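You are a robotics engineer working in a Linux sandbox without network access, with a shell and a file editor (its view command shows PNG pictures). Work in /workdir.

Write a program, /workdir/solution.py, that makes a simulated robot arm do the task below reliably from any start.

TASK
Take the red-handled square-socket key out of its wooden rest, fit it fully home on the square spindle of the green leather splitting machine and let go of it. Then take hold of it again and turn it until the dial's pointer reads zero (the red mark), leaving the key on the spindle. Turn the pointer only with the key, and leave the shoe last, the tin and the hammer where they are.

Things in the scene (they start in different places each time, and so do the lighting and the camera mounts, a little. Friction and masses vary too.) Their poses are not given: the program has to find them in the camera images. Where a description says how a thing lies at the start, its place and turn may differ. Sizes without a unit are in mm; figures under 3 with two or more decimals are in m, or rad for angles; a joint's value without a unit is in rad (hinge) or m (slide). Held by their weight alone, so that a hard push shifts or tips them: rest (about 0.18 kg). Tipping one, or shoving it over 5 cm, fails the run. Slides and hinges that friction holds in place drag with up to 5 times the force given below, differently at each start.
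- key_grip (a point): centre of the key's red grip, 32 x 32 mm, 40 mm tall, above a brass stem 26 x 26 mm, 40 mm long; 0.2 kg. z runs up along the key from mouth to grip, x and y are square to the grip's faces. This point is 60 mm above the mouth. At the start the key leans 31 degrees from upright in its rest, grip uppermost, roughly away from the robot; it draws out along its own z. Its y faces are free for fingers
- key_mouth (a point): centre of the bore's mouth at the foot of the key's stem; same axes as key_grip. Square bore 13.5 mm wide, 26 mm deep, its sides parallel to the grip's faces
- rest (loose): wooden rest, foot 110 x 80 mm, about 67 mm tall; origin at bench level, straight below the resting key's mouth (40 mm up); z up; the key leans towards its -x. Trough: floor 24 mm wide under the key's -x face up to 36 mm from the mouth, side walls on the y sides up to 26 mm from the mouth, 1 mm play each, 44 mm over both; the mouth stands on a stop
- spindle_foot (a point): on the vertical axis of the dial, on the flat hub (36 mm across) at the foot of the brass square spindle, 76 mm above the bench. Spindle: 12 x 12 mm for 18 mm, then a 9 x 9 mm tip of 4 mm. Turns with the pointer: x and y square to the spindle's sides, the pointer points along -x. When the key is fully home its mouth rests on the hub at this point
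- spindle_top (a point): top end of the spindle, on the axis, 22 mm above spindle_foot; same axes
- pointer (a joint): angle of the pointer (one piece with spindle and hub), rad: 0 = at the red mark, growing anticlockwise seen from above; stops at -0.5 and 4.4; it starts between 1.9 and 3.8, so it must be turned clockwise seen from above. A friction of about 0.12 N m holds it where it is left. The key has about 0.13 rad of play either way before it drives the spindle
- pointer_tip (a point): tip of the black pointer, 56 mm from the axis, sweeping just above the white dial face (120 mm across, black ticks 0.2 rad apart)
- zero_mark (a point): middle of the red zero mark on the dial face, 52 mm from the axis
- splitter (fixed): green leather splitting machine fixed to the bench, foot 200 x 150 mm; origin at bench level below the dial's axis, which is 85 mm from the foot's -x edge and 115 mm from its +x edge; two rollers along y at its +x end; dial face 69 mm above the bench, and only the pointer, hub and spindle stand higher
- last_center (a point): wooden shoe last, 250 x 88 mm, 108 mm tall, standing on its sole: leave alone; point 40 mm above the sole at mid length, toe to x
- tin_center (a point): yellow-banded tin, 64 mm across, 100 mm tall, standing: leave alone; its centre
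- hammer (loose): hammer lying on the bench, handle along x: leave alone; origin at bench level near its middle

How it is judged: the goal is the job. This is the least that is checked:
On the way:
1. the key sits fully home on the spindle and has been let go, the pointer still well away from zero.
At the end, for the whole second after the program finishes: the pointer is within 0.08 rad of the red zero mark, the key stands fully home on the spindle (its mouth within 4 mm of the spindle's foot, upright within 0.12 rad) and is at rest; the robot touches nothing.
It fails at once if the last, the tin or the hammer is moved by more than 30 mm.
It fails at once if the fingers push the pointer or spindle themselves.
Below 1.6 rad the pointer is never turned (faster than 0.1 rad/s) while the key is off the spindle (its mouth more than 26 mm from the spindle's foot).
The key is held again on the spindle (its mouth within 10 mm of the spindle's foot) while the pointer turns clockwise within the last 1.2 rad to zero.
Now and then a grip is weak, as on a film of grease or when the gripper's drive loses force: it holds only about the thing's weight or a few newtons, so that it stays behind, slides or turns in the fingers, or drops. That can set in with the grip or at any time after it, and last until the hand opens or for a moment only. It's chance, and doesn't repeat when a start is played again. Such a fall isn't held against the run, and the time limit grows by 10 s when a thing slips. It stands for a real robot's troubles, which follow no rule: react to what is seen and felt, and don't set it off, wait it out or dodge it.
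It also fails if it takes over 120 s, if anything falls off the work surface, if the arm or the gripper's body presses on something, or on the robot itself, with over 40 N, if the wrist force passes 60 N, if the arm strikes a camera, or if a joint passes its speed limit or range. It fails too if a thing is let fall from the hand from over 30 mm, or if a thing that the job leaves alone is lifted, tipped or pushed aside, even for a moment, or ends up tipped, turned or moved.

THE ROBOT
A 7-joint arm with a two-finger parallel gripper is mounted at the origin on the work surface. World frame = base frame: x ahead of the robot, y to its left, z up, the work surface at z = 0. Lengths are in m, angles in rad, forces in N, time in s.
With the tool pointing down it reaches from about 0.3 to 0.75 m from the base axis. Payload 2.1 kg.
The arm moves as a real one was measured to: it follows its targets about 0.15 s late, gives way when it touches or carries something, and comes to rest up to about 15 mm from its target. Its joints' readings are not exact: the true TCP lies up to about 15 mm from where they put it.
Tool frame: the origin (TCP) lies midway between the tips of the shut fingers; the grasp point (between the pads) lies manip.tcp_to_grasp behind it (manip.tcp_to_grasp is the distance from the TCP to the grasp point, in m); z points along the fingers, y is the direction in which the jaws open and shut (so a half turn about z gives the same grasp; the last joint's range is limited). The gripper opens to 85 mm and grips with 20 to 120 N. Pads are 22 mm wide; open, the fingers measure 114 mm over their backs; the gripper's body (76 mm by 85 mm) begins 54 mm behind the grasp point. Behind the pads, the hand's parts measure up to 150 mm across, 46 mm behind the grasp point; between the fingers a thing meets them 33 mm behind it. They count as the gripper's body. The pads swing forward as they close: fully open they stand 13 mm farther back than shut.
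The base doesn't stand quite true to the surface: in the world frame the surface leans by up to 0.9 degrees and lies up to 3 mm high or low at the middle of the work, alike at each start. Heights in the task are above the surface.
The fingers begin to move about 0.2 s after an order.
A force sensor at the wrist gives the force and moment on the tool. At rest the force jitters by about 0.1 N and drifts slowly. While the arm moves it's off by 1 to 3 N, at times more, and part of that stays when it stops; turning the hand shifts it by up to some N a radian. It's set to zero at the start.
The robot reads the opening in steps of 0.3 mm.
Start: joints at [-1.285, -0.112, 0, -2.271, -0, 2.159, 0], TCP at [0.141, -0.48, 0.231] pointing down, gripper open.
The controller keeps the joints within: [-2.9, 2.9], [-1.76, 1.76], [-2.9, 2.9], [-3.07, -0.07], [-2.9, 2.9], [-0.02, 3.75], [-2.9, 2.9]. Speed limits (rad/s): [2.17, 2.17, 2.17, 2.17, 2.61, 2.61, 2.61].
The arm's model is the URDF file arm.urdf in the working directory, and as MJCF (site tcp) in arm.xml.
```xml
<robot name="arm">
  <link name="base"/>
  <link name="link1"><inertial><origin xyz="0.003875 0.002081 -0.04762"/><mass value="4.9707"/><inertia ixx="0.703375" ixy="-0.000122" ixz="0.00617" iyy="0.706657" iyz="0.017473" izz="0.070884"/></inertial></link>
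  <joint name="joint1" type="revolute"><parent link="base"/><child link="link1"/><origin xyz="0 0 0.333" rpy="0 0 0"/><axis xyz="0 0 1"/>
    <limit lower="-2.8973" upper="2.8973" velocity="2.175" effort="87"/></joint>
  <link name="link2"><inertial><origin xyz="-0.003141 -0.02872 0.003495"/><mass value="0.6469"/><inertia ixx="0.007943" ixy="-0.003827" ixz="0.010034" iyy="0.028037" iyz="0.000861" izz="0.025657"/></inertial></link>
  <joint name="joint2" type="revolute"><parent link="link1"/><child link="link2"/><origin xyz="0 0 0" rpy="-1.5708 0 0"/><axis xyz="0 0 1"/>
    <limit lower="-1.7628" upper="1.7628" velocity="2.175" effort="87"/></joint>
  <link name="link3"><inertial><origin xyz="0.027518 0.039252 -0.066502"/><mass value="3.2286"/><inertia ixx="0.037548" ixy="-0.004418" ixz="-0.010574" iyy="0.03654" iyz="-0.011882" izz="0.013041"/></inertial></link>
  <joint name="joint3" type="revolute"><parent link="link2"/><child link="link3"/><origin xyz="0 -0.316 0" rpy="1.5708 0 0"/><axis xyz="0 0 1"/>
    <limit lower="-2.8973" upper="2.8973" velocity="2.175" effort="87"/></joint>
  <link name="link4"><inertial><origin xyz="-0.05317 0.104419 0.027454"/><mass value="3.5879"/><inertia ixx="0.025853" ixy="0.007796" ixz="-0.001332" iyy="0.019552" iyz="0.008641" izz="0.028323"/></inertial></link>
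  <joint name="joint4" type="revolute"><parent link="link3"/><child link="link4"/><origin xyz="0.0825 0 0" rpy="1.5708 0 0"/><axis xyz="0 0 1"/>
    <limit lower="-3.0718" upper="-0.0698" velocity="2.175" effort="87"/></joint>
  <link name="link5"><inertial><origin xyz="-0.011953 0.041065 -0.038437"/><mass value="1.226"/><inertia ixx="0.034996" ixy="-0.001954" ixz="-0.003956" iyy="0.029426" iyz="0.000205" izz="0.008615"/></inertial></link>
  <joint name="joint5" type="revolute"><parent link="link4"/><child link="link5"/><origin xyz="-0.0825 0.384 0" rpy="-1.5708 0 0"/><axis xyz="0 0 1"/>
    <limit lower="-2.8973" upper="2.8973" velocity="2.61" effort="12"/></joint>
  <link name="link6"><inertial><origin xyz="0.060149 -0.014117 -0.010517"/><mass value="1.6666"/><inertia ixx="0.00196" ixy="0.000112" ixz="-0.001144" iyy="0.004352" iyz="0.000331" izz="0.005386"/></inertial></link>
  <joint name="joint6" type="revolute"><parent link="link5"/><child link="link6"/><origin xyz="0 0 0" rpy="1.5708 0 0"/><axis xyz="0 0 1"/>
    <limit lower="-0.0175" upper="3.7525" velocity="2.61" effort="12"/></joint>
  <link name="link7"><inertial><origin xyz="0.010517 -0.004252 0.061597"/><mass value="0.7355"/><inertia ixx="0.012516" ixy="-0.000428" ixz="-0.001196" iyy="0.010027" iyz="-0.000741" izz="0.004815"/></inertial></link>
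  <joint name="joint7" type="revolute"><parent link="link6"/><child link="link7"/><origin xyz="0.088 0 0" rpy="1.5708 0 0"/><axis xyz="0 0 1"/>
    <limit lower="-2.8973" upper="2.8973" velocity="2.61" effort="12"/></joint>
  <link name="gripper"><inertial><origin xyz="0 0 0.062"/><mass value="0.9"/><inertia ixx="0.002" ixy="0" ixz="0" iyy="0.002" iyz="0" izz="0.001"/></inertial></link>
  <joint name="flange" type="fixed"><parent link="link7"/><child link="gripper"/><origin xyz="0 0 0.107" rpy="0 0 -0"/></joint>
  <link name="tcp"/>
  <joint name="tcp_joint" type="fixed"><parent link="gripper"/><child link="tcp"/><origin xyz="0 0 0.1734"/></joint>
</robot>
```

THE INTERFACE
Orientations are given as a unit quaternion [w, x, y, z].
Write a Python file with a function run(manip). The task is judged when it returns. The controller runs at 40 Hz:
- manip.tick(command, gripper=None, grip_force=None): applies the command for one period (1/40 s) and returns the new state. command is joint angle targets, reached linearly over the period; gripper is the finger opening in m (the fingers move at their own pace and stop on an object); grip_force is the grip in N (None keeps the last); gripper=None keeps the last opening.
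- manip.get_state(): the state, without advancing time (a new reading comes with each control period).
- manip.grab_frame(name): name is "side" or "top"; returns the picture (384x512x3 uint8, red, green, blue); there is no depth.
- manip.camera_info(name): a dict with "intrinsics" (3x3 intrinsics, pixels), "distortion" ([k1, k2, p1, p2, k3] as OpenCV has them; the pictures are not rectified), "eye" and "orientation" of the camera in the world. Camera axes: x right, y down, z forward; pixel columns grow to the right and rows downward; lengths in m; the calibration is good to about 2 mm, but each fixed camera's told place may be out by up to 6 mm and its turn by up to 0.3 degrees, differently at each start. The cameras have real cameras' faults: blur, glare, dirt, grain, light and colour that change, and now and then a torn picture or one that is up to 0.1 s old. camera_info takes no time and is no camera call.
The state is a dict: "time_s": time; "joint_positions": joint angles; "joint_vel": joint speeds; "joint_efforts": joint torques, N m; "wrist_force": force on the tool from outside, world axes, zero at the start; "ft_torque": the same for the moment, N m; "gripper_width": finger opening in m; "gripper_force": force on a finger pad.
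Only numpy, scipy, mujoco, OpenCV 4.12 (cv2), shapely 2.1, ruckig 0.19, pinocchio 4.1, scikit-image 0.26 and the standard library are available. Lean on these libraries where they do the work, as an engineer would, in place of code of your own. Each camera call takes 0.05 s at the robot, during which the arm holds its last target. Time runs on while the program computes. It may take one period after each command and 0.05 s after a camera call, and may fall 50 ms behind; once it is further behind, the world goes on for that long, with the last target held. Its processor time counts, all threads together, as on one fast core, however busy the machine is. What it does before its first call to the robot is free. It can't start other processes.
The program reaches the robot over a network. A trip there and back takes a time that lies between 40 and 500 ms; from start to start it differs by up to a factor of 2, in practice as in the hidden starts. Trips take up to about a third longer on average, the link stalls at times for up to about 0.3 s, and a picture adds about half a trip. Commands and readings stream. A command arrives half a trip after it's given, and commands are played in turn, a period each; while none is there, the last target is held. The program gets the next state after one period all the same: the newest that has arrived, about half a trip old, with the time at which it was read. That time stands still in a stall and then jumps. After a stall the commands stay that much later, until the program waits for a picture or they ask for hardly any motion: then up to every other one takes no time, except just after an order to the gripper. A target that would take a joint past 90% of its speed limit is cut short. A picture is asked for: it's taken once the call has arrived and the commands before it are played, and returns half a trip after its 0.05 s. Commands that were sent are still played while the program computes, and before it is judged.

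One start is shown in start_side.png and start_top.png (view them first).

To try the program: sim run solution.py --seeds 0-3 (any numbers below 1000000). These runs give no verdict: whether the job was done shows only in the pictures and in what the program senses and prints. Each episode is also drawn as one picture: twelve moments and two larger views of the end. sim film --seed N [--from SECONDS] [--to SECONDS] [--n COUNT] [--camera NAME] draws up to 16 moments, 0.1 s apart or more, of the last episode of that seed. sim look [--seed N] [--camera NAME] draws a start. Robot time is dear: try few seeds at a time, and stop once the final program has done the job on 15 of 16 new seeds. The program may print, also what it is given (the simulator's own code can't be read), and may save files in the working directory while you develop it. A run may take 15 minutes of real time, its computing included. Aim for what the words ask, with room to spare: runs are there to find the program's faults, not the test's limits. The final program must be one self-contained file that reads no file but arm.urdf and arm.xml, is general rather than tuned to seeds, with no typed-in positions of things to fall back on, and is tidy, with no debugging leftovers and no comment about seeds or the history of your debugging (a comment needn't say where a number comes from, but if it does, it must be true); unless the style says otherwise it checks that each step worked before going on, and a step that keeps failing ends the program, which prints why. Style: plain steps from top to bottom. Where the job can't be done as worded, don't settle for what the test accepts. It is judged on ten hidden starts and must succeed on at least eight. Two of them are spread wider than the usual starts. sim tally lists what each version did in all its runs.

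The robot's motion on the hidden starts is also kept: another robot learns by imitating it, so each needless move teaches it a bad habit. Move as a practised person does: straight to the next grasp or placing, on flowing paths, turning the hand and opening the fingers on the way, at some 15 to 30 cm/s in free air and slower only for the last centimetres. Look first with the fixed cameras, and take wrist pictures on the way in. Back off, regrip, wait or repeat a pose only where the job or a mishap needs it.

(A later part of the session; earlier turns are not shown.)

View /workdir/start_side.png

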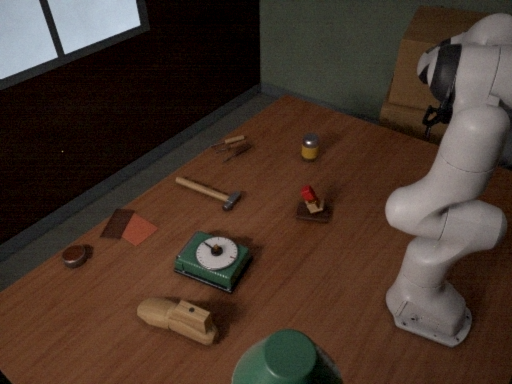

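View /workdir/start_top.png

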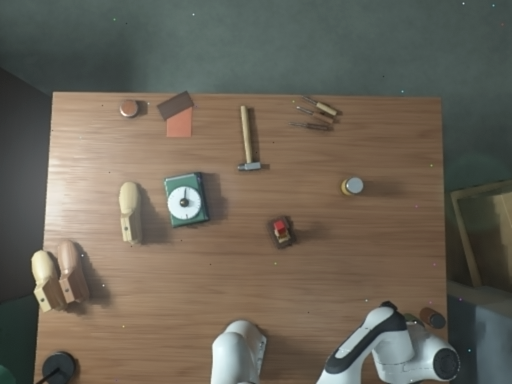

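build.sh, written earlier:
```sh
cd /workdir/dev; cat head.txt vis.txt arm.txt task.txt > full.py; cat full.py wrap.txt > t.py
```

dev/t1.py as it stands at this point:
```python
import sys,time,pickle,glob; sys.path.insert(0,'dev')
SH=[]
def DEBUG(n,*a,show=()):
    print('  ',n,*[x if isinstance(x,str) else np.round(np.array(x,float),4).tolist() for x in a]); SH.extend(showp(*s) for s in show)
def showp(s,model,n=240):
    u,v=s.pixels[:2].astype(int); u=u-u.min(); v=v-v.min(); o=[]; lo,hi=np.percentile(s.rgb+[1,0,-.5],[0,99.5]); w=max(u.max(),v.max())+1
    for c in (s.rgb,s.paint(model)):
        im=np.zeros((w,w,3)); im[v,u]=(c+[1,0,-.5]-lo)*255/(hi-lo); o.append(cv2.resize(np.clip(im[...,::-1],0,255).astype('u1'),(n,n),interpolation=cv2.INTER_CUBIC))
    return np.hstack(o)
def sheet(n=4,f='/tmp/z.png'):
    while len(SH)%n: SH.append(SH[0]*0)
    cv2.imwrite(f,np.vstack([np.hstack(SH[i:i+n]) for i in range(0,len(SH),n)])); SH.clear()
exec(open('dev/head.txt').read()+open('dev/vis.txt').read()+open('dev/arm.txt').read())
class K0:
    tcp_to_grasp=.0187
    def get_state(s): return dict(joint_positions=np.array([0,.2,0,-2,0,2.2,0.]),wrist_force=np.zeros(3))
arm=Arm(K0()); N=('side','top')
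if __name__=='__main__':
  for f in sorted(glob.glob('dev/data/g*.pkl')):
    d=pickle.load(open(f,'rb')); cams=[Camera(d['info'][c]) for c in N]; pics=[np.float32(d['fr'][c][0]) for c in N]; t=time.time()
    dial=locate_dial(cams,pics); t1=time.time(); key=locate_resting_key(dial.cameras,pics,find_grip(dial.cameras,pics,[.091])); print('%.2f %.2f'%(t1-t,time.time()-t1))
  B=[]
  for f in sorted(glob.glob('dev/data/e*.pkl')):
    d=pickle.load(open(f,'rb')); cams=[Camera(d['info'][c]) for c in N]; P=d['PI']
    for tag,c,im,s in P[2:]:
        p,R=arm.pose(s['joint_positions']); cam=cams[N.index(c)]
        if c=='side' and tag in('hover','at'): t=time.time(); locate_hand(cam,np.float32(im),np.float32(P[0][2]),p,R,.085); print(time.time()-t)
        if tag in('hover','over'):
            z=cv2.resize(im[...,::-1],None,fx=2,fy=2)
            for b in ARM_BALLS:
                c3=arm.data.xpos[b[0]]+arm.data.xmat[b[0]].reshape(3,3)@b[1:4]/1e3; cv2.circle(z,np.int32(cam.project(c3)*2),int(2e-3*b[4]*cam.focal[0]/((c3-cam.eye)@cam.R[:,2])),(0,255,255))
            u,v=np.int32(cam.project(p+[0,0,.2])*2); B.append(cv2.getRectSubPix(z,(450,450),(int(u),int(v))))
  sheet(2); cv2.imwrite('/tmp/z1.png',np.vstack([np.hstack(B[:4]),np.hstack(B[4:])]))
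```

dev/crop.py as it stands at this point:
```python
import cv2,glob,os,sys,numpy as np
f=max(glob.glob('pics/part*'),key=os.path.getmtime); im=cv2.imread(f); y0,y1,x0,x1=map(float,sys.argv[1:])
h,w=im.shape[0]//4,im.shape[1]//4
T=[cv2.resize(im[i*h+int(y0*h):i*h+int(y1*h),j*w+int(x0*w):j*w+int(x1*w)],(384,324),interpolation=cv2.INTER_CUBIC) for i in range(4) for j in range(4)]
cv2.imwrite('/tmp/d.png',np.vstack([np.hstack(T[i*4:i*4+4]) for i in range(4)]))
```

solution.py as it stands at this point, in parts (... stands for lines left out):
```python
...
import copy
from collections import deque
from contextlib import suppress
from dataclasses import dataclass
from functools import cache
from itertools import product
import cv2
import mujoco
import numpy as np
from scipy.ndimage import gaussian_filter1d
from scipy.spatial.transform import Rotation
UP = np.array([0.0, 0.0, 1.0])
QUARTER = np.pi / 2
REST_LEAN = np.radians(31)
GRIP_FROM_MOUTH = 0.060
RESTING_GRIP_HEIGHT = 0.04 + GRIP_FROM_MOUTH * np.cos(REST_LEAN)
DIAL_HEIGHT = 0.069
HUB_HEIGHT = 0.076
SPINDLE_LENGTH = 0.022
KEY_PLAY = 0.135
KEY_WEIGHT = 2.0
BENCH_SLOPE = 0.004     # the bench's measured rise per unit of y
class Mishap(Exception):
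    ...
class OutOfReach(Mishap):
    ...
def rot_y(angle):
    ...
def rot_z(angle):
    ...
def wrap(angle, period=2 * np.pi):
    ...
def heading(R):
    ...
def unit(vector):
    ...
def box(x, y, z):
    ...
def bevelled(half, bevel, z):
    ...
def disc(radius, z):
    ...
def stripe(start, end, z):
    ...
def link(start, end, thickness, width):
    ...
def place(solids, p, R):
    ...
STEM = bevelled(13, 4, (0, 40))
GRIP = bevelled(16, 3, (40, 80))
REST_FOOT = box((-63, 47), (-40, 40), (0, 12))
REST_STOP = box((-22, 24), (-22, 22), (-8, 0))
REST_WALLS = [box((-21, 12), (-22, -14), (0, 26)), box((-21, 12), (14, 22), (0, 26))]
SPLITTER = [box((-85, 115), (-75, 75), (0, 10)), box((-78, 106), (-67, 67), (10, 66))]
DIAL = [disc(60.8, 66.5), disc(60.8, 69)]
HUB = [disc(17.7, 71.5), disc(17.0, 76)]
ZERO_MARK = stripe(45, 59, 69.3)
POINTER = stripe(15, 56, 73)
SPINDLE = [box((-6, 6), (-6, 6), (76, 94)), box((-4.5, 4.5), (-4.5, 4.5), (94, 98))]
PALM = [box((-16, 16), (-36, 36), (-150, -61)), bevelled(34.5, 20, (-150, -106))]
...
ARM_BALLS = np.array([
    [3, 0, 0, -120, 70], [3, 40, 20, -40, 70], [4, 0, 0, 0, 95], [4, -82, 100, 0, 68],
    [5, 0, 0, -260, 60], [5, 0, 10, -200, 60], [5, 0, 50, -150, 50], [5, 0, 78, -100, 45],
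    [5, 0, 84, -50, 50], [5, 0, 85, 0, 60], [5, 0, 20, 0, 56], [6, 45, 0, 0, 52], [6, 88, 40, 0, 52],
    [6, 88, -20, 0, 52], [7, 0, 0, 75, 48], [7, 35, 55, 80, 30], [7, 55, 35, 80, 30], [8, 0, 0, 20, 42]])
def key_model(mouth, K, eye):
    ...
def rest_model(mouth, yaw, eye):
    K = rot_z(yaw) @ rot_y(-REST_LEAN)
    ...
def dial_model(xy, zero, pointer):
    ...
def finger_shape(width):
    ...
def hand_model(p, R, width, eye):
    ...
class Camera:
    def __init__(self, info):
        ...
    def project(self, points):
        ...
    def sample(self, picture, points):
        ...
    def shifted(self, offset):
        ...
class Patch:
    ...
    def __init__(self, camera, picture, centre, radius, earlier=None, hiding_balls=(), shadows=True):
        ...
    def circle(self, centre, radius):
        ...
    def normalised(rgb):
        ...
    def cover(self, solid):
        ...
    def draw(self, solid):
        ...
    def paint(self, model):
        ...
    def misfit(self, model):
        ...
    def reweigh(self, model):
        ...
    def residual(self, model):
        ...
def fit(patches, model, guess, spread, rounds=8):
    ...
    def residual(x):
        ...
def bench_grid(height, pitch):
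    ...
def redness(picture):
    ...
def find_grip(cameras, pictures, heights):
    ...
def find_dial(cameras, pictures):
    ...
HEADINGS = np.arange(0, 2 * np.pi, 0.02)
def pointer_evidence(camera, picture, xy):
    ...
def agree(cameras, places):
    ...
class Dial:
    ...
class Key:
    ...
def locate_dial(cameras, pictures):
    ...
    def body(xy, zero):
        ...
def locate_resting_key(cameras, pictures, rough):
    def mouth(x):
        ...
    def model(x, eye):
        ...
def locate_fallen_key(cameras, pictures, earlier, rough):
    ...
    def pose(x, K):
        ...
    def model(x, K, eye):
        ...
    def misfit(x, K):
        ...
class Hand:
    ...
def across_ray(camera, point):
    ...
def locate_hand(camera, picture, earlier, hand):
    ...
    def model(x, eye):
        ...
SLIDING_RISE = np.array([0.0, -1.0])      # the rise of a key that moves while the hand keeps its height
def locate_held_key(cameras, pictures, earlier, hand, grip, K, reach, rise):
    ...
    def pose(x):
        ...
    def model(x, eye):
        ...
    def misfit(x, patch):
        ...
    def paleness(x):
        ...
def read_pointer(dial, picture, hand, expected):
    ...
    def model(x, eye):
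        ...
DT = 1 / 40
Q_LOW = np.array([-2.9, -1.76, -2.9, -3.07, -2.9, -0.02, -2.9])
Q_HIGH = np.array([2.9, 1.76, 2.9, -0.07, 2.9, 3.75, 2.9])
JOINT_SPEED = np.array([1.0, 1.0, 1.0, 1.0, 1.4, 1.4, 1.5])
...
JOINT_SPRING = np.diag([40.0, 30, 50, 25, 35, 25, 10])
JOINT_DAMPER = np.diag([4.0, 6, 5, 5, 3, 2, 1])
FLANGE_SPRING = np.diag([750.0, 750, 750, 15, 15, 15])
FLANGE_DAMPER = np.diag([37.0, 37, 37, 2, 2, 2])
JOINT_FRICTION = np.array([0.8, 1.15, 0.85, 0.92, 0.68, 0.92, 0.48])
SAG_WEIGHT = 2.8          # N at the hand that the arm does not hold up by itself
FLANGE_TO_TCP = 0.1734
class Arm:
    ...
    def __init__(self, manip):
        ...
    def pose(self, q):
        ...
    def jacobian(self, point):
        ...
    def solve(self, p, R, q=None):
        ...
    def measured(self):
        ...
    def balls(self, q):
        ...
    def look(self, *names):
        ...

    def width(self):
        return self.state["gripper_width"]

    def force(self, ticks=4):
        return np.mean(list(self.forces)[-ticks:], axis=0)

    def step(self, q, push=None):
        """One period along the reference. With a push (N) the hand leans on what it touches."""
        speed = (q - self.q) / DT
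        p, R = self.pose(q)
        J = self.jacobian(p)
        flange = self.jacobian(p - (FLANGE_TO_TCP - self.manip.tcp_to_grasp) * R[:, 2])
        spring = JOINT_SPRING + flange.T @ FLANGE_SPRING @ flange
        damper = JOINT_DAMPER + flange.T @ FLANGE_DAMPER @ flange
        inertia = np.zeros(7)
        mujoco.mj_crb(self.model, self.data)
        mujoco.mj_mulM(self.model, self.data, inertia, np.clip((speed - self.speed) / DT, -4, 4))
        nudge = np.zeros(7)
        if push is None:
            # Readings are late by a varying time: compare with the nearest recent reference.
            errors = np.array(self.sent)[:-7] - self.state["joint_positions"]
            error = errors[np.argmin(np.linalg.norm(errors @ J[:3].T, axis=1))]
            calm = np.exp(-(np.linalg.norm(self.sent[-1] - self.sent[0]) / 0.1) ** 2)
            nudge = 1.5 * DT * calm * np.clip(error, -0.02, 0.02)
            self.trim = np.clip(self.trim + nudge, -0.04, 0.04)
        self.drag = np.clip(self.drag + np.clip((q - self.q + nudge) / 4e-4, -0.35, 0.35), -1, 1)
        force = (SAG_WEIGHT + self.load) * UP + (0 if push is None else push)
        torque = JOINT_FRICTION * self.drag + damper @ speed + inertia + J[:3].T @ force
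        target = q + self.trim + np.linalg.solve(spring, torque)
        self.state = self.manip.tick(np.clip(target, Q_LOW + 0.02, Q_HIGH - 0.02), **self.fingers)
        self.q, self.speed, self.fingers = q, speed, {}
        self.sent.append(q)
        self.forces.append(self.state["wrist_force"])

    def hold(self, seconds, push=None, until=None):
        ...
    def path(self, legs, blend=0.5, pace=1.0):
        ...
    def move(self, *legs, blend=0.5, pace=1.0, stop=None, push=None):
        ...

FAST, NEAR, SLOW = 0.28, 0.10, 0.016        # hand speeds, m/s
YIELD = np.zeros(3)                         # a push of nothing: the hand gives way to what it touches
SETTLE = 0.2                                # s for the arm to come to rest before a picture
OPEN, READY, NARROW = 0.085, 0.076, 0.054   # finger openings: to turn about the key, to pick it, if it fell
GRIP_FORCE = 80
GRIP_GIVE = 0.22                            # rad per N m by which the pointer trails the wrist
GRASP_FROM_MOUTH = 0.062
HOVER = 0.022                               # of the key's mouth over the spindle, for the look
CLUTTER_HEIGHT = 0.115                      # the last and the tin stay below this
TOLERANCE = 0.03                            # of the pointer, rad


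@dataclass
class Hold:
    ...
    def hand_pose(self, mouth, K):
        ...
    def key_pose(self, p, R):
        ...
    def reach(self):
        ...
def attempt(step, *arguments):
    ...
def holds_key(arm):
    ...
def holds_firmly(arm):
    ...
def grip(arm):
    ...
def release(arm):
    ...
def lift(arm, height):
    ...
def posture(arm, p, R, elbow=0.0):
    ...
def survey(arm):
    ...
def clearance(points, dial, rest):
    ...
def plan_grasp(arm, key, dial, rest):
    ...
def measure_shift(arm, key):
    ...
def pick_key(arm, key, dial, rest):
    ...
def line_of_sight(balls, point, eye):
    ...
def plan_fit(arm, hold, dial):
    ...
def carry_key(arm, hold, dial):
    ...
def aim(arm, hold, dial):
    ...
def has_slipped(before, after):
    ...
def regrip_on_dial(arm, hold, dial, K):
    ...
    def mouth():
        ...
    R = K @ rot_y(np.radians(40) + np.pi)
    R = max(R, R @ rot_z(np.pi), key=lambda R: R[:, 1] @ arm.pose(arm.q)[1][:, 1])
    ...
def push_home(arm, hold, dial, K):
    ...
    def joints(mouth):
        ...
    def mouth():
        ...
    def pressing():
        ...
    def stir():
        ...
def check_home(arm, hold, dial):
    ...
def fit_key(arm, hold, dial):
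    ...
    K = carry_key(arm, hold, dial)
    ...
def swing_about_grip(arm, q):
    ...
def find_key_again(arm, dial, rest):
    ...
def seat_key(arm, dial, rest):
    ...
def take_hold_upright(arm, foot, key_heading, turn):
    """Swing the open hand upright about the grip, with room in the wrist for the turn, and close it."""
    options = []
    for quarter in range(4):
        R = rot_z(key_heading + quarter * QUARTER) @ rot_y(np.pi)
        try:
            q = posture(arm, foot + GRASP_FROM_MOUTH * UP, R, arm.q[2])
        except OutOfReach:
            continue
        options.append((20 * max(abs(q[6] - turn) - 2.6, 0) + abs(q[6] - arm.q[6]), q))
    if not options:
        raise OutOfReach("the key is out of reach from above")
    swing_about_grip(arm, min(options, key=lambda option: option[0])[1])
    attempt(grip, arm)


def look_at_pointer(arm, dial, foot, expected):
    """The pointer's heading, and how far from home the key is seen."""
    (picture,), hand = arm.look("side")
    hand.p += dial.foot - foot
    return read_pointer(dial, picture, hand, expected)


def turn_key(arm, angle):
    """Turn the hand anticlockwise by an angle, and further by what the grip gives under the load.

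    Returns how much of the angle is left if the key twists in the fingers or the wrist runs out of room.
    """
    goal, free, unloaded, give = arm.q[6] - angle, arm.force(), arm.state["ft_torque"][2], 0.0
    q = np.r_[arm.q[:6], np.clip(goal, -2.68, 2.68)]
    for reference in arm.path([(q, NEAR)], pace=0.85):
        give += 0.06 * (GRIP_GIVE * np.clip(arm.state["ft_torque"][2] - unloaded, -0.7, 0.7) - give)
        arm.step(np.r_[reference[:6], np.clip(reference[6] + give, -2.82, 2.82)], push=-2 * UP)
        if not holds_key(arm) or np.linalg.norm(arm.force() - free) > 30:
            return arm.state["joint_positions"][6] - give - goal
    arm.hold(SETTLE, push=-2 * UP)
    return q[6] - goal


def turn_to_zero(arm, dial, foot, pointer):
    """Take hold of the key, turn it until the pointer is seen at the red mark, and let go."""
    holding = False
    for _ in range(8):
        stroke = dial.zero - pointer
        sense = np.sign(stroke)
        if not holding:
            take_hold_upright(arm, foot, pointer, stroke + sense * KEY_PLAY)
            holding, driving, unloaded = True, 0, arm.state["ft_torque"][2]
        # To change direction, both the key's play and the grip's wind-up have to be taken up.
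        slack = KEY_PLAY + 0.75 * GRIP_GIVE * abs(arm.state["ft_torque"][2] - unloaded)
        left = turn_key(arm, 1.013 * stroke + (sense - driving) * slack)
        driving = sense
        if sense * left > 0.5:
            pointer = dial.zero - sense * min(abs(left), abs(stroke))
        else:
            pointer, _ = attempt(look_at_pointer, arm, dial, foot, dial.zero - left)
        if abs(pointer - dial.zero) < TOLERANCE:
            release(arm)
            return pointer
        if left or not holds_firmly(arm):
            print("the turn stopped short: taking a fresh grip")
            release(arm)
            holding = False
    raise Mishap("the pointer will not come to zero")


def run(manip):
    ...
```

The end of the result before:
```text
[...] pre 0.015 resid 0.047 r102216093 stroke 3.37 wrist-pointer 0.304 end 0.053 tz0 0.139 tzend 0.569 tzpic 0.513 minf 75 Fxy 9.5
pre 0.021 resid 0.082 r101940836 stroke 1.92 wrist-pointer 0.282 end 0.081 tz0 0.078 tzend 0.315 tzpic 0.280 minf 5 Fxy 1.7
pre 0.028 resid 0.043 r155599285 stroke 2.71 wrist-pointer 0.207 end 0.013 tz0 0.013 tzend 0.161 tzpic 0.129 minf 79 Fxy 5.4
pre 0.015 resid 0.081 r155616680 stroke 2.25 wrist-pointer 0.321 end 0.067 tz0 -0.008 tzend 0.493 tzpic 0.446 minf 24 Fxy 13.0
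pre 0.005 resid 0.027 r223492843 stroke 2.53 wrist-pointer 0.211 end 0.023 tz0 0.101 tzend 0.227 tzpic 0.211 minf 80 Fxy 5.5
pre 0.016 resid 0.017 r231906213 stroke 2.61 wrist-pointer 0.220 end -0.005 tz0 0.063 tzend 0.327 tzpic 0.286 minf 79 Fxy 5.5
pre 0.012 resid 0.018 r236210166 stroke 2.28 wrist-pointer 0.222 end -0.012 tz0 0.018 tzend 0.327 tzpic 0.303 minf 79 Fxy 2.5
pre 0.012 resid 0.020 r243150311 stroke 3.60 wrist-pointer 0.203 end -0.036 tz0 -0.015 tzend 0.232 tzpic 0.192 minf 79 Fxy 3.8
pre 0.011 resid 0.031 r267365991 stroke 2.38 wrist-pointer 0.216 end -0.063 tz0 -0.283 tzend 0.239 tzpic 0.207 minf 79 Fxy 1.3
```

```bash
cd /workdir && python - <<'E'
def edit(f,*pairs):
    s=open(f).read()
    for a,b in pairs:
        assert s.count(a)==1,a; s=s.replace(a,b)
    open(f,'w').write(s)
edit('dev/task.txt',
('''    """Swing the open hand upright about the grip, with room in the wrist for the turn, and close it."""''',
'''    """Swing the open hand upright about the grip, with room in the wrist for the turn, and close it.

    Returns the twisting moment that the sensor reads on the free hand.
    """'''),
("""    swing_about_grip(arm, min(options, key=lambda option: option[0])[1])
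    attempt(grip, arm)
""","""    swing_about_grip(arm, min(options, key=lambda option: option[0])[1])
    unloaded = arm.twist()
    attempt(grip, arm)
    return unloaded
"""),
("def turn_key(arm, angle):","def turn_key(arm, angle, twist):"),
("and further by what the grip gives under the load.","and further by what the grip gives as the load grows from twist."),
("""goal, free, unloaded, give = arm.q[6] - angle, arm.force(), arm.state["ft_torque"][2], 0.0""","goal, free, give = arm.q[6] - angle, arm.force(), 0.0"),
("""np.clip(arm.state["ft_torque"][2] - unloaded, -0.7, 0.7)""","np.clip(arm.twist() - twist, -0.7, 0.7)"),
("""            take_hold_upright(arm, foot, pointer, stroke + sense * KEY_PLAY)
            holding, driving, unloaded = True, 0, arm.state["ft_torque"][2]
""","""            unloaded = take_hold_upright(arm, foot, pointer, stroke + sense * KEY_PLAY)
            holding, driving = True, 0
        twist = arm.twist() if driving else unloaded
"""),
("""abs(arm.state["ft_torque"][2] - unloaded)""","abs(twist - unloaded)"),
("1.013 * stroke + (sense - driving) * slack)","(1 + SHORTFALL) * stroke + (sense - driving) * slack, twist)"),
("GRASP_FROM_MOUTH = 0.062\n","SHORTFALL = 0.008                           # share of a stroke by which it still falls short\nGRASP_FROM_MOUTH = 0.062\n"))
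edit('dev/arm.txt',("    def step(self, q, push=None):",'''    def twist(self):
        return self.state["ft_torque"][2]

    def step(self, q, push=None):'''))
E
sh dev/build.sh; awk 'length>120{print FILENAME": "FNR}' solution.py; sed -n '/^def regrip_on_dial/,$p' solution.py
```

```text
def regrip_on_dial(arm, hold, dial, K):
    """Stand the key on the dial's face, opposite the pointer, and take a fresh grip on it.

    The touch also tells the key's true height, and with it the distance from the side camera.
    """
    def mouth():
        return hold.key_pose(*arm.measured())[0]

    spot = dial.foot - 0.045 * rot_z(dial.pointer)[:, 0] + (DIAL_HEIGHT - HUB_HEIGHT) * UP - hold.shift
    arm.move(*[(arm.solve(*hold.hand_pose(spot + height * UP, K)), NEAR) for height in (0.05, 0.02)], pace=0.5)
    arm.hold(SETTLE)
    free = arm.force()
    if not arm.move((arm.solve(*hold.hand_pose(spot - 0.03 * UP, K)), SLOW), blend=0.3,
                    stop=lambda: (arm.force(2) - free)[2] > (2.5 if mouth()[2] < spot[2] + 0.015 else 6)):
        raise Mishap("the key did not come down on the dial")
    standing = mouth()
    arm.move((arm.solve(*hold.hand_pose(standing, K)), NEAR), blend=0.2, push=YIELD)
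    release(arm)
    R = K @ rot_y(np.radians(40) + np.pi)
    R = max(R, R @ rot_z(np.pi), key=lambda R: R[:, 1] @ arm.pose(arm.q)[1][:, 1])
    swing_about_grip(arm, arm.solve(standing + GRASP_FROM_MOUTH * UP, R))
    attempt(grip, arm)
    arm.load = KEY_WEIGHT
    ray = dial.foot - dial.cameras[0].eye
    shift = hold.shift + ray * (spot - standing)[2] / ray[2]
    return Hold(R.T @ (standing - arm.measured()[0]) * [1, 0, 1], R.T @ K, shift, np.zeros(2))


def push_home(arm, hold, dial, K):
    """Lower the key on to the spindle, stir it gently if it catches, and press it home."""
    def joints(mouth):
        return arm.solve(*hold.hand_pose(mouth, K))

    def mouth():
        return hold.key_pose(*arm.measured())[0]

    def pressing():
        return (arm.force(2) - free)[2]

    def stir():
        """A spiral that swells and shrinks; the bore's walls steer its centre towards the spindle's axis."""
        centre, lap = hold.key_pose(*arm.pose(arm.q))[0], deque(maxlen=27)
        inside = top[2] - 0.011
        for tick in range(300):
            if mouth()[2] < inside:
                return
            if not holds_firmly(arm):
                raise Mishap("the grip gave way")
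            if tick == 20:
                inside = max(inside, mouth()[2] - 0.006)    # further than from the tip to the shoulder
            t = tick * DT
            lap.append(mouth()[:2])
            centre[2] += 0.15 * (mouth()[2] - centre[2])
            if len(lap) == lap.maxlen:
                centre[:2] += DT * ((np.max(lap, 0) + np.min(lap, 0)) / 2 - centre[:2])
            radius = (0.0036 + 0.0003 * t) * (1 - abs(1 - 2 * (t / 3.1 % 1)))
            outwards, onwards, _ = rot_z(2 * np.pi * tick / lap.maxlen).T
            arm.step(joints(centre + radius * outwards), push=min(t / 0.3, 1) * onwards - 3.5 * UP)
        raise Mishap("the key does not go on the spindle")

    foot = dial.foot - hold.shift
    top = foot + SPINDLE_LENGTH * UP
    free = arm.force(8)
    arm.move((joints(top + 0.012 * UP), 0.04), (joints(top - 0.008 * UP), SLOW), (joints(foot), 0.02), blend=0.3,
             stop=lambda: pressing() > (2 if mouth()[2] < top[2] + 0.005 else 6))
    for _ in range(2):
        stir()
        caught = arm.move((joints(np.r_[mouth()[:2], foot[2] - 0.004]), 0.03), blend=0.3, push=-3.5 * UP,
                          stop=lambda: pressing() > 9 and mouth()[2] > top[2] - 0.011)
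        if not caught:
            arm.hold(SETTLE, push=-3.5 * UP)
            return
    raise Mishap("the key jams on the spindle")


def check_home(arm, hold, dial):
    """See that the key is home. Returns the spindle's foot as the joint readings have it."""
    pictures, hand = arm.look("side")
    mouth, K = hold.key_pose(hand.p, hand.R)
    centre, K, _ = locate_held_key(dial.cameras, pictures, dial.pictures, hand,
                                   dial.foot + GRIP_FROM_MOUTH * K[:, 2], K, hold.reach(), np.zeros(2))
    aside, high = across_ray(dial.cameras[0], dial.foot) @ (centre - GRIP_FROM_MOUTH * K[:, 2] - dial.foot)
    if abs(aside) > 0.009 or abs(high) > 0.008 or K[2, 2] < np.cos(0.2):
        raise Mishap("the key is not home")
    return np.r_[mouth[:2], dial.foot[2] - hold.shift[2]]


def fit_key(arm, hold, dial):
    """Bring the held key home on the spindle. Returns the spindle's foot as the joint readings have it."""
    K = carry_key(arm, hold, dial)
    missed = False
    for _ in range(6):
        arm.hold(SETTLE)
        before, hold = hold, attempt(aim, arm, hold, dial)
        if missed or has_slipped(before, hold) or not holds_firmly(arm):
            print("the key does not sit right in the fingers: taking a fresh grip")
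            hold, missed = regrip_on_dial(arm, hold, dial, K), False
        else:
            try:
                push_home(arm, hold, dial, K)
                return check_home(arm, hold, dial)
            except Mishap as why:
                print(f"fitting again: {why}")
                missed = True
        hover = dial.foot + (SPINDLE_LENGTH + HOVER) * UP - hold.shift
        mouth = hold.key_pose(*arm.measured())[0]
        arm.move(*[(arm.solve(*hold.hand_pose(np.r_[xy[:2], hover[2]], K)), 0.08) for xy in (mouth, hover)])
        if not holds_key(arm):
            raise Mishap("the key slipped out of the fingers")
    raise Mishap("the key keeps missing the spindle")


def swing_about_grip(arm, q):
    """Go to q with the grasp point on a straight line, so that the open fingers stay clear of the key."""
    start, end = arm.pose(arm.q)[0], arm.pose(q)[0]
    legs = []
    for u in np.linspace(0, 1, 7)[1:]:
        between = arm.q + u * (q - arm.q)
        legs.append((arm.solve(start + u * (end - start), arm.pose(between)[1], between), NEAR))
    arm.move(*legs, pace=0.8)


def find_key_again(arm, dial, rest):
    """Take the empty hand out of the cameras' way and see where the key has got to."""
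    arm.load, arm.fingers = 0.0, dict(gripper=NARROW)
    p, R = arm.pose(arm.q)
    bearing = np.clip(np.arctan2(p[1], p[0]) - 0.6, -1.2, -0.6)
    aside = posture(arm, rot_z(bearing) @ [0.38, 0, 0.28], rot_z(bearing) @ rot_y(np.pi) @ rot_z(np.pi))
    arm.move((arm.solve(np.r_[p[:2], max(p[2], 0.21)], R), 0.15), (aside, FAST))
    arm.hold(SETTLE)
    pictures, _ = arm.look("side", "top")
    rough = find_grip(dial.cameras, pictures, np.arange(0.012, 0.17, 0.008))
    if np.linalg.norm(rough - rest.grip) < 0.022:
        return locate_resting_key(dial.cameras, pictures, rough)
    return locate_fallen_key(dial.cameras, pictures, dial.pictures, rough)


def seat_key(arm, dial, rest):
    """Get the key home on the spindle and let go of it. Returns the spindle's foot."""
    key = rest
    for tries_left in (3, 2, 1, 0):
        try:
            foot = fit_key(arm, pick_key(arm, key, dial, rest), dial)
            release(arm)
            return foot
        except Mishap as why:
            if isinstance(why, OutOfReach) or holds_key(arm) or not tries_left:
                raise
            print(f"looking for the key again: {why}")
            key = attempt(find_key_again, arm, dial, rest)


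def take_hold_upright(arm, foot, key_heading, turn):
    """Swing the open hand upright about the grip, with room in the wrist for the turn, and close it.

    Returns the twisting moment that the sensor reads on the free hand.
    """
    options = []
    for quarter in range(4):
        R = rot_z(key_heading + quarter * QUARTER) @ rot_y(np.pi)
        try:
            q = posture(arm, foot + GRASP_FROM_MOUTH * UP, R, arm.q[2])
        except OutOfReach:
            continue
        options.append((20 * max(abs(q[6] - turn) - 2.6, 0) + abs(q[6] - arm.q[6]), q))
    if not options:
        raise OutOfReach("the key is out of reach from above")
    swing_about_grip(arm, min(options, key=lambda option: option[0])[1])
    unloaded = arm.twist()
    attempt(grip, arm)
    return unloaded


def look_at_pointer(arm, dial, foot, expected):
    """The pointer's heading, and how far from home the key is seen."""
    (picture,), hand = arm.look("side")
    hand.p += dial.foot - foot
    return read_pointer(dial, picture, hand, expected)


def turn_key(arm, angle, twist):
    """Turn the hand anticlockwise by an angle, and further by what the grip gives as the load grows from twist.

    Returns how much of the angle is left if the key twists in the fingers or the wrist runs out of room.
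    """
    goal, free, give = arm.q[6] - angle, arm.force(), 0.0
    q = np.r_[arm.q[:6], np.clip(goal, -2.68, 2.68)]
    for reference in arm.path([(q, NEAR)], pace=0.85):
        give += 0.06 * (GRIP_GIVE * np.clip(arm.twist() - twist, -0.7, 0.7) - give)
        arm.step(np.r_[reference[:6], np.clip(reference[6] + give, -2.82, 2.82)], push=-2 * UP)
        if not holds_key(arm) or np.linalg.norm(arm.force() - free) > 30:
            return arm.state["joint_positions"][6] - give - goal
    arm.hold(SETTLE, push=-2 * UP)
    return q[6] - goal


def turn_to_zero(arm, dial, foot, pointer):
    """Take hold of the key, turn it until the pointer is seen at the red mark, and let go."""
    holding = False
    for _ in range(8):
        stroke = dial.zero - pointer
        sense = np.sign(stroke)
        if not holding:
            unloaded = take_hold_upright(arm, foot, pointer, stroke + sense * KEY_PLAY)
            holding, driving = True, 0
        twist = arm.twist() if driving else unloaded
        # To change direction, both the key's play and the grip's wind-up have to be taken up.
        slack = KEY_PLAY + 0.75 * GRIP_GIVE * abs(twist - unloaded)
        left = turn_key(arm, (1 + SHORTFALL) * stroke + (sense - driving) * slack, twist)
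        driving = sense
        if sense * left > 0.5:
            pointer = dial.zero - sense * min(abs(left), abs(stroke))
        else:
            pointer, _ = attempt(look_at_pointer, arm, dial, foot, dial.zero - left)
        if abs(pointer - dial.zero) < TOLERANCE:
            release(arm)
            return pointer
        if left or not holds_firmly(arm):
            print("the turn stopped short: taking a fresh grip")
            release(arm)
            holding = False
    raise Mishap("the pointer will not come to zero")


def run(manip):
    arm = Arm(manip)
    try:
        dial, key = attempt(survey, arm)
        foot = seat_key(arm, dial, key)
        pointer = dial.pointer
        for _ in range(2):
            pointer = turn_to_zero(arm, dial, foot, pointer)
            lift(arm, 0.07)
            pointer, from_home = attempt(look_at_pointer, arm, dial, foot, pointer)
            if abs(pointer - dial.zero) < 1.7 * TOLERANCE and from_home < 0.006:
                print(f"Done: the key is on the spindle and the pointer reads {pointer - dial.zero:+.3f} rad.")
                return
        raise Mishap("the key or the pointer did not stay where it was left")
    except Mishap as why:
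        print(f"Giving up: {why}.")
```

```bash
cd /workdir && md5sum solution.py; sim run solution.py --seeds 400-403 | grep -v -e printed -e drawn
```

```text
5bc1c973930984c0c9bc337b398256b4  solution.py
seed 400: ran (24.17 s, 0.88 s of it while the program computed)
  peaks (forces smoothed over 0.04 s; joint_speed as a share of its limit): {'wrist_N': 8.25, 'joint_speed': 0.61}
    Done: the key is on the spindle and the pointer reads +0.011 rad.
seed 401: ran (25.07 s, 0.99 s of it while the program computed)
  peaks (forces smoothed over 0.04 s; joint_speed as a share of its limit): {'wrist_N': 7.07, 'joint_speed': 0.53}
    Done: the key is on the spindle and the pointer reads +0.005 rad.
seed 402: ran (25.95 s, 0.84 s of it while the program computed)
  peaks (forces smoothed over 0.04 s; joint_speed as a share of its limit): {'wrist_N': 11.09, 'joint_speed': 0.57}
    Done: the key is on the spindle and the pointer reads +0.018 rad.
seed 403: ran (28.23 s, 1.02 s of it while the program computed)
  peaks (forces smoothed over 0.04 s; joint_speed as a share of its limit): {'wrist_N': 6.15, 'joint_speed': 0.57}
    Done: the key is on the spindle and the pointer reads -0.027 rad.
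4 run
```

```bash
cd /workdir && sim run solution.py --seeds 404-409 | grep -v -e printed -e drawn
```

```text
seed 404: ran (27.09 s, 1.56 s of it while the program computed)
  peaks (forces smoothed over 0.04 s; joint_speed as a share of its limit): {'wrist_N': 9.66, 'joint_speed': 0.57}
    Done: the key is on the spindle and the pointer reads -0.002 rad.
seed 405: ran (25.71 s, 1.58 s of it while the program computed)
  peaks (forces smoothed over 0.04 s; joint_speed as a share of its limit): {'wrist_N': 8.35, 'joint_speed': 0.58}
    Done: the key is on the spindle and the pointer reads +0.017 rad.
seed 406: ran (24.48 s, 1.38 s of it while the program computed)
  peaks (forces smoothed over 0.04 s; joint_speed as a share of its limit): {'wrist_N': 9.81, 'joint_speed': 0.54}
    Done: the key is on the spindle and the pointer reads -0.006 rad.
seed 407: ran (23.84 s, 1.45 s of it while the program computed)
  peaks (forces smoothed over 0.04 s; joint_speed as a share of its limit): {'wrist_N': 9.04, 'joint_speed': 0.58}
    Done: the key is on the spindle and the pointer reads +0.008 rad.
seed 408: ran (28.99 s, 0.92 s of it while the program computed)
  peaks (forces smoothed over 0.04 s; joint_speed as a share of its limit): {'wrist_N': 18.62, 'joint_speed': 0.58}
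    the key does not sit right in the fingers: taking a fresh grip
    Done: the key is on the spindle and the pointer reads +0.012 rad.
seed 409: ran (23.97 s, 0.59 s of it while the program computed)
  peaks (forces smoothed over 0.04 s; joint_speed as a share of its limit): {'wrist_N': 8.24, 'joint_speed': 0.61}
    Done: the key is on the spindle and the pointer reads -0.002 rad.
6 run
```

```bash
cd /workdir && sim run solution.py --seeds 410-415 | grep -v -e printed -e drawn; sim tally | tail -14; python - <<'E'
import cv2,glob,numpy as np
T=[]
for s in range(400,416):
    e=cv2.imread(sorted(glob.glob('pics/film_*_%d.png'%s))[-1])[675:,600:]
    h=cv2.cvtColor(e,cv2.COLOR_BGR2HSV); g=cv2.GaussianBlur(np.float32((h[...,0]>60)&(h[...,0]<90)&(h[...,1]>60)),(0,0),18); g[345:]=0; g[:150]=0; g[:,:150]=0
    v,u=np.unravel_index(g.argmax(),g.shape); c=cv2.resize(e[v-75:v+35,u-55:u+65],(384,352),interpolation=cv2.INTER_CUBIC)
    T.append(cv2.putText(c,str(s),(5,25),0,.8,(0,255,255),2))
cv2.imwrite('/tmp/d.png',np.vstack([np.hstack(T[i*4:i*4+4]) for i in range(4)]))
E
```

View /tmp/d.png

```text
seed 410: ran (28.63 s, 1.01 s of it while the program computed)
  peaks (forces smoothed over 0.04 s; joint_speed as a share of its limit): {'wrist_N': 6.04, 'joint_speed': 0.6}
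    Done: the key is on the spindle and the pointer reads -0.000 rad.
seed 411: ran (26.22 s, 0.73 s of it while the program computed)
  peaks (forces smoothed over 0.04 s; joint_speed as a share of its limit): {'wrist_N': 7.94, 'joint_speed': 0.58}
    Done: the key is on the spindle and the pointer reads +0.005 rad.
seed 412: ran (24.81 s, 0.97 s of it while the program computed)
  peaks (forces smoothed over 0.04 s; joint_speed as a share of its limit): {'wrist_N': 10.0, 'joint_speed': 0.6}
    Done: the key is on the spindle and the pointer reads -0.004 rad.
seed 413: ran (24.89 s, 0.75 s of it while the program computed)
  peaks (forces smoothed over 0.04 s; joint_speed as a share of its limit): {'wrist_N': 8.08, 'joint_speed': 0.54}
    Done: the key is on the spindle and the pointer reads -0.008 rad.
seed 414: ran (23.77 s, 0.91 s of it while the program computed)
  peaks (forces smoothed over 0.04 s; joint_speed as a share of its limit): {'wrist_N': 7.15, 'joint_speed': 0.52}
    Done: the key is on the spindle and the pointer reads +0.006 rad.
seed 415: ran (22.02 s, 0.76 s of it while the program computed)
  peaks (forces smoothed over 0.04 s; joint_speed as a share of its limit): {'wrist_N': 7.51, 'joint_speed': 0.51}
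    Done: the key is on the spindle and the pointer reads -0.001 rad.
6 run
versions 1-14: 80 runs
version 15, dev/t.py: 6 runs, on seeds 20-25; peak wrist force 13 N, highest fall 0 mm, largest shift of a thing to be left alone 12 mm
version 16, dev/i_drop.py: 2 runs, on seeds 8,13; peak wrist force 14 N, highest fall 100 mm, largest shift of a thing to be left alone 6 mm
version 17, solution.py: 4 runs, on seeds 200-203; peak wrist force 22 N, highest fall 0 mm, largest shift of a thing to be left alone 1 mm
version 18, dev/t.py: 1 runs, on seeds 202; peak wrist force 20 N, highest fall 0 mm, largest shift of a thing to be left alone 0 mm
version 19, solution.py: 5 runs, on seeds 202,210-213; peak wrist force 19 N, highest fall 0 mm, largest shift of a thing to be left alone 2 mm
version 20, dev/i_slide.py: 1 runs, on seeds 202; peak wrist force 13 N, highest fall 0 mm, largest shift of a thing to be left alone 0 mm
version 21, dev/i_slide2.py: 1 runs, on seeds 30; peak wrist force 15 N, highest fall 0 mm, largest shift of a thing to be left alone 0 mm
version 22, dev/i_miss.py: 1 runs, on seeds 31; peak wrist force 34 N, highest fall 0 mm, largest shift of a thing to be left alone 0 mm
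version 23, dev/i_swing2.py: 1 runs, on seeds 32; peak wrist force 8 N, highest fall 0 mm, largest shift of a thing to be left alone 0 mm
version 24, solution.py: 4 runs, on seeds 300-303; peak wrist force 12 N, highest fall 0 mm, largest shift of a thing to be left alone 1 mm
version 25, dev/t.py: 1 runs, on seeds 300; peak wrist force 8 N, highest fall 0 mm, largest shift of a thing to be left alone 0 mm
version 26, solution.py as it stands: 16 runs, on seeds 400-415; peak wrist force 19 N, highest fall 0 mm, largest shift of a thing to be left alone 4 mm
Traceback (most recent call last):
  File "<stdin>", line 6, in <module>
cv2.error: OpenCV(4.12.0) /io/opencv/modules/imgproc/src/resize.cpp:4208: error: (-215:Assertion failed) !ssize.empty() in function 'resize'
```

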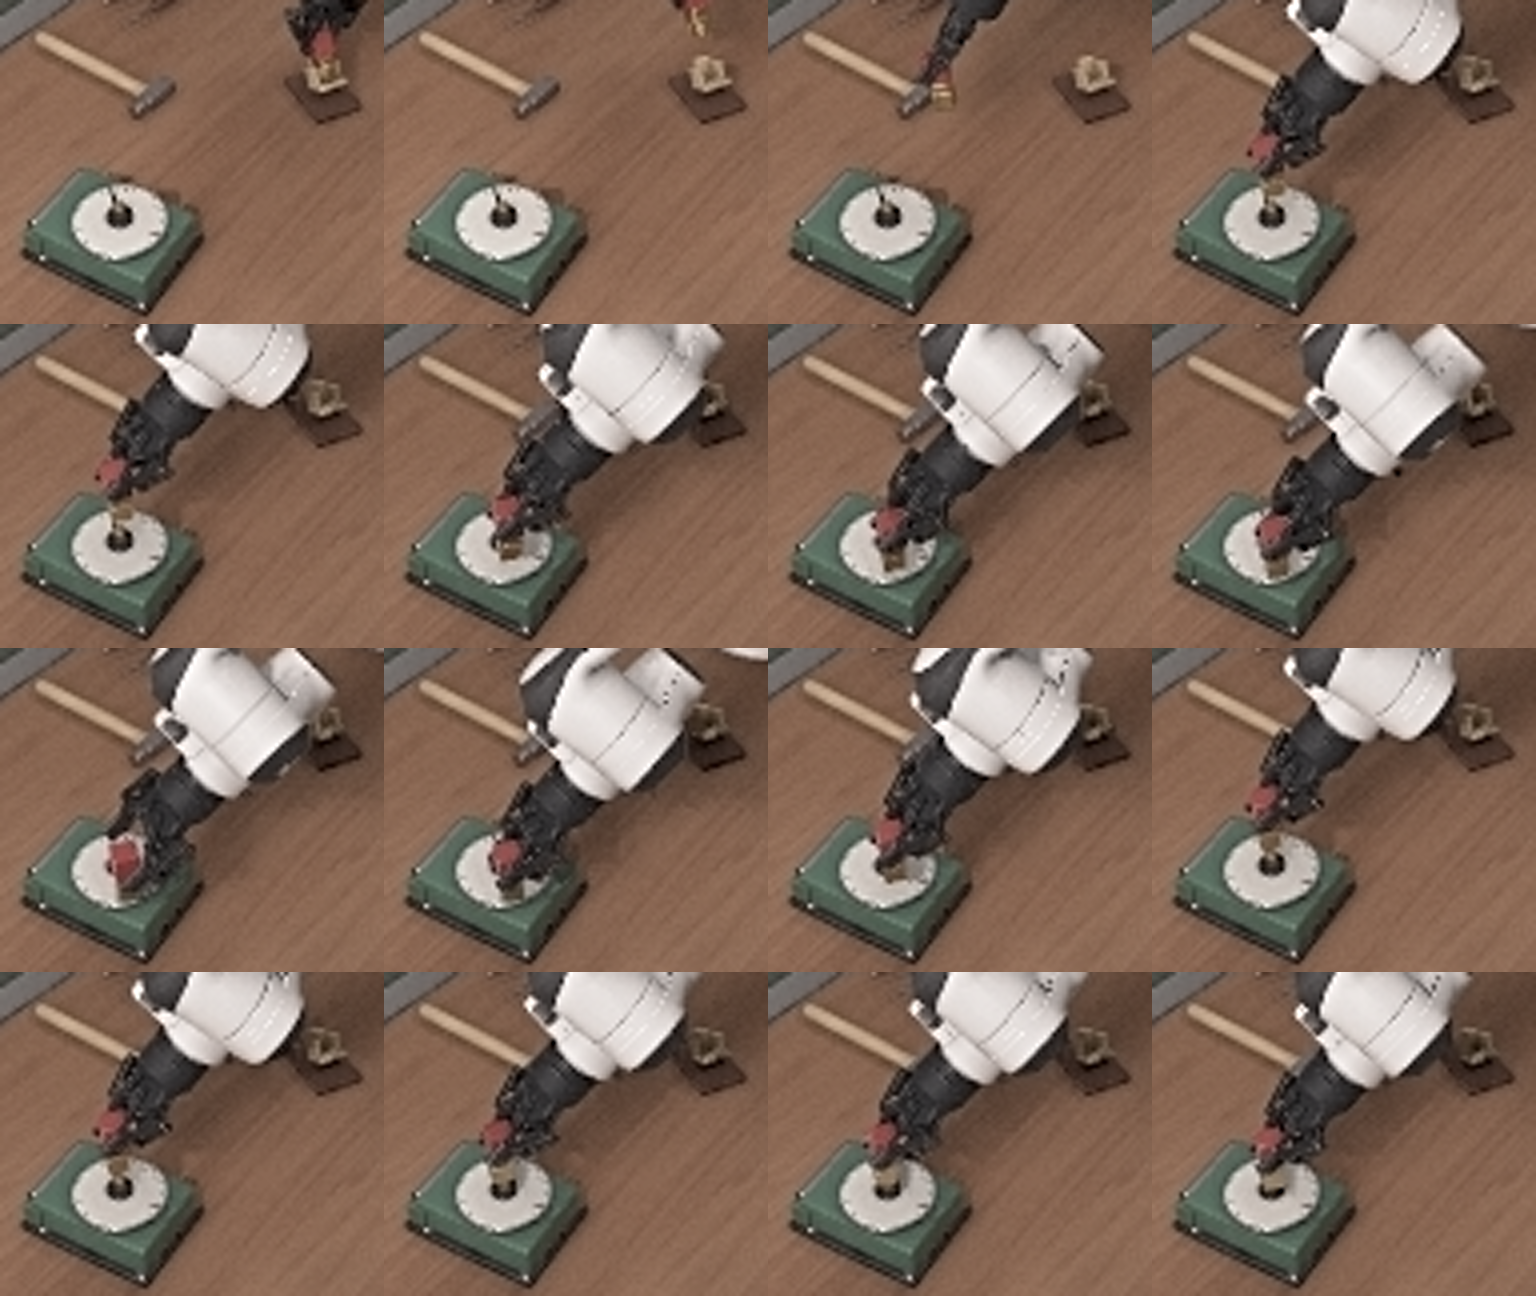

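```bash
cd /workdir && python - <<'E'
import cv2,glob,numpy as np
T=[]
for s in range(400,416):
    e=cv2.imread(sorted(glob.glob('pics/film_*_%d.png'%s))[-1])[675:,600:]
    h=cv2.cvtColor(e,cv2.COLOR_BGR2HSV); m=np.float32((h[...,0]>45)&(h[...,0]<95)&(h[...,1]>35)); m[345:]=0; m[:170]=0; m[:,:190]=0; m[:,470:]=0
    g=cv2.GaussianBlur(m,(0,0),18); v,u=np.unravel_index(g.argmax(),g.shape); print(s,u,v)
    c=cv2.resize(e[v-75:v+35,u-55:u+65],(384,352),interpolation=cv2.INTER_CUBIC)
    T.append(cv2.putText(c,str(s),(5,25),0,.8,(0,255,255),2))
cv2.imwrite('/tmp/ends.png',np.vstack([np.hstack(T[i*4:i*4+4]) for i in range(4)]))
E
```

View /tmp/ends.png

```text
400 301 227
401 228 328
402 344 217
403 294 241
404 242 296
405 349 240
406 265 316
407 239 310
408 292 289
409 208 303
410 236 325
411 314 221
412 254 308
413 236 301
414 222 317
415 297 293
```

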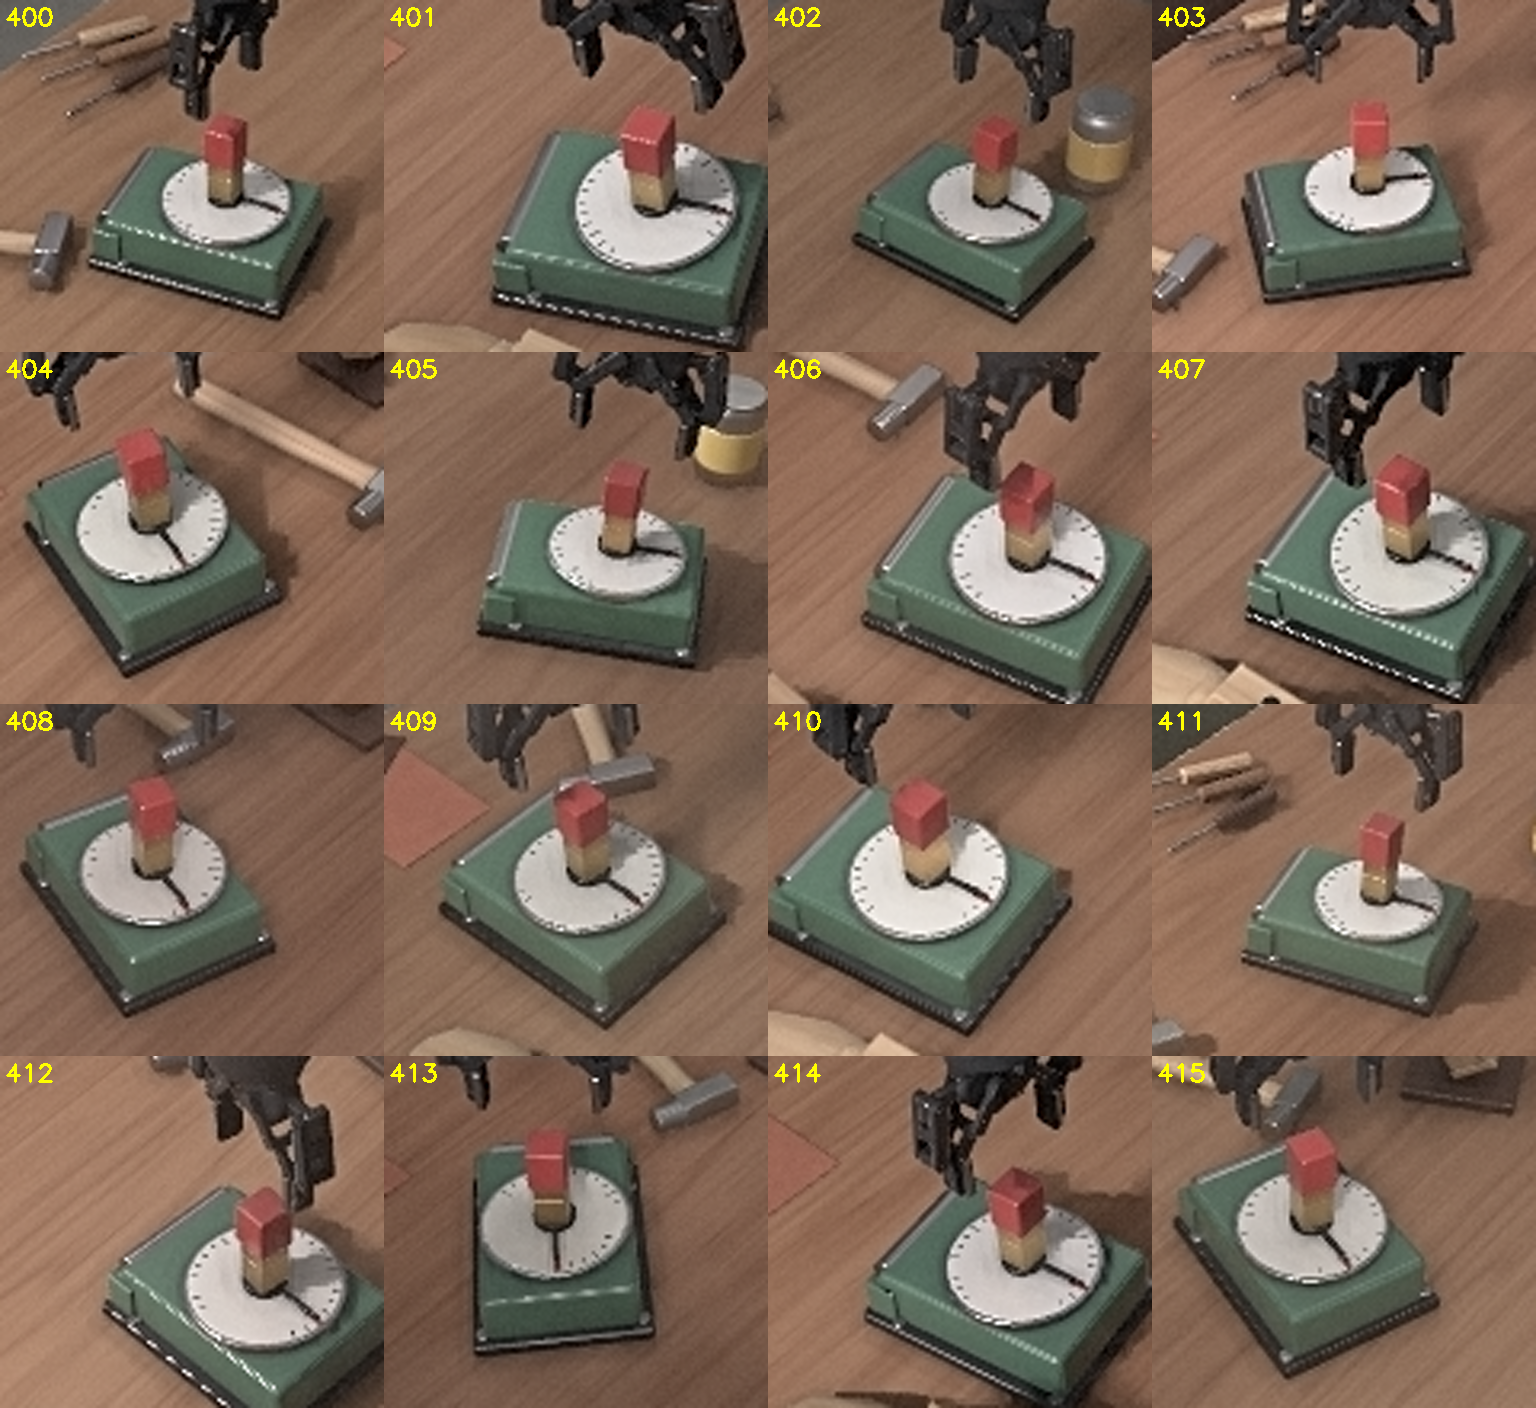

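```bash
cd /workdir && md5sum solution.py; grep -n -i -E 'debug|audit|seed|pickle|open\(|from_xml' solution.py; wc -l solution.py
```

```text
5bc1c973930984c0c9bc337b398256b4  solution.py
596:        self.model = mujoco.MjModel.from_xml_path("arm.xml")
1188 solution.py
```

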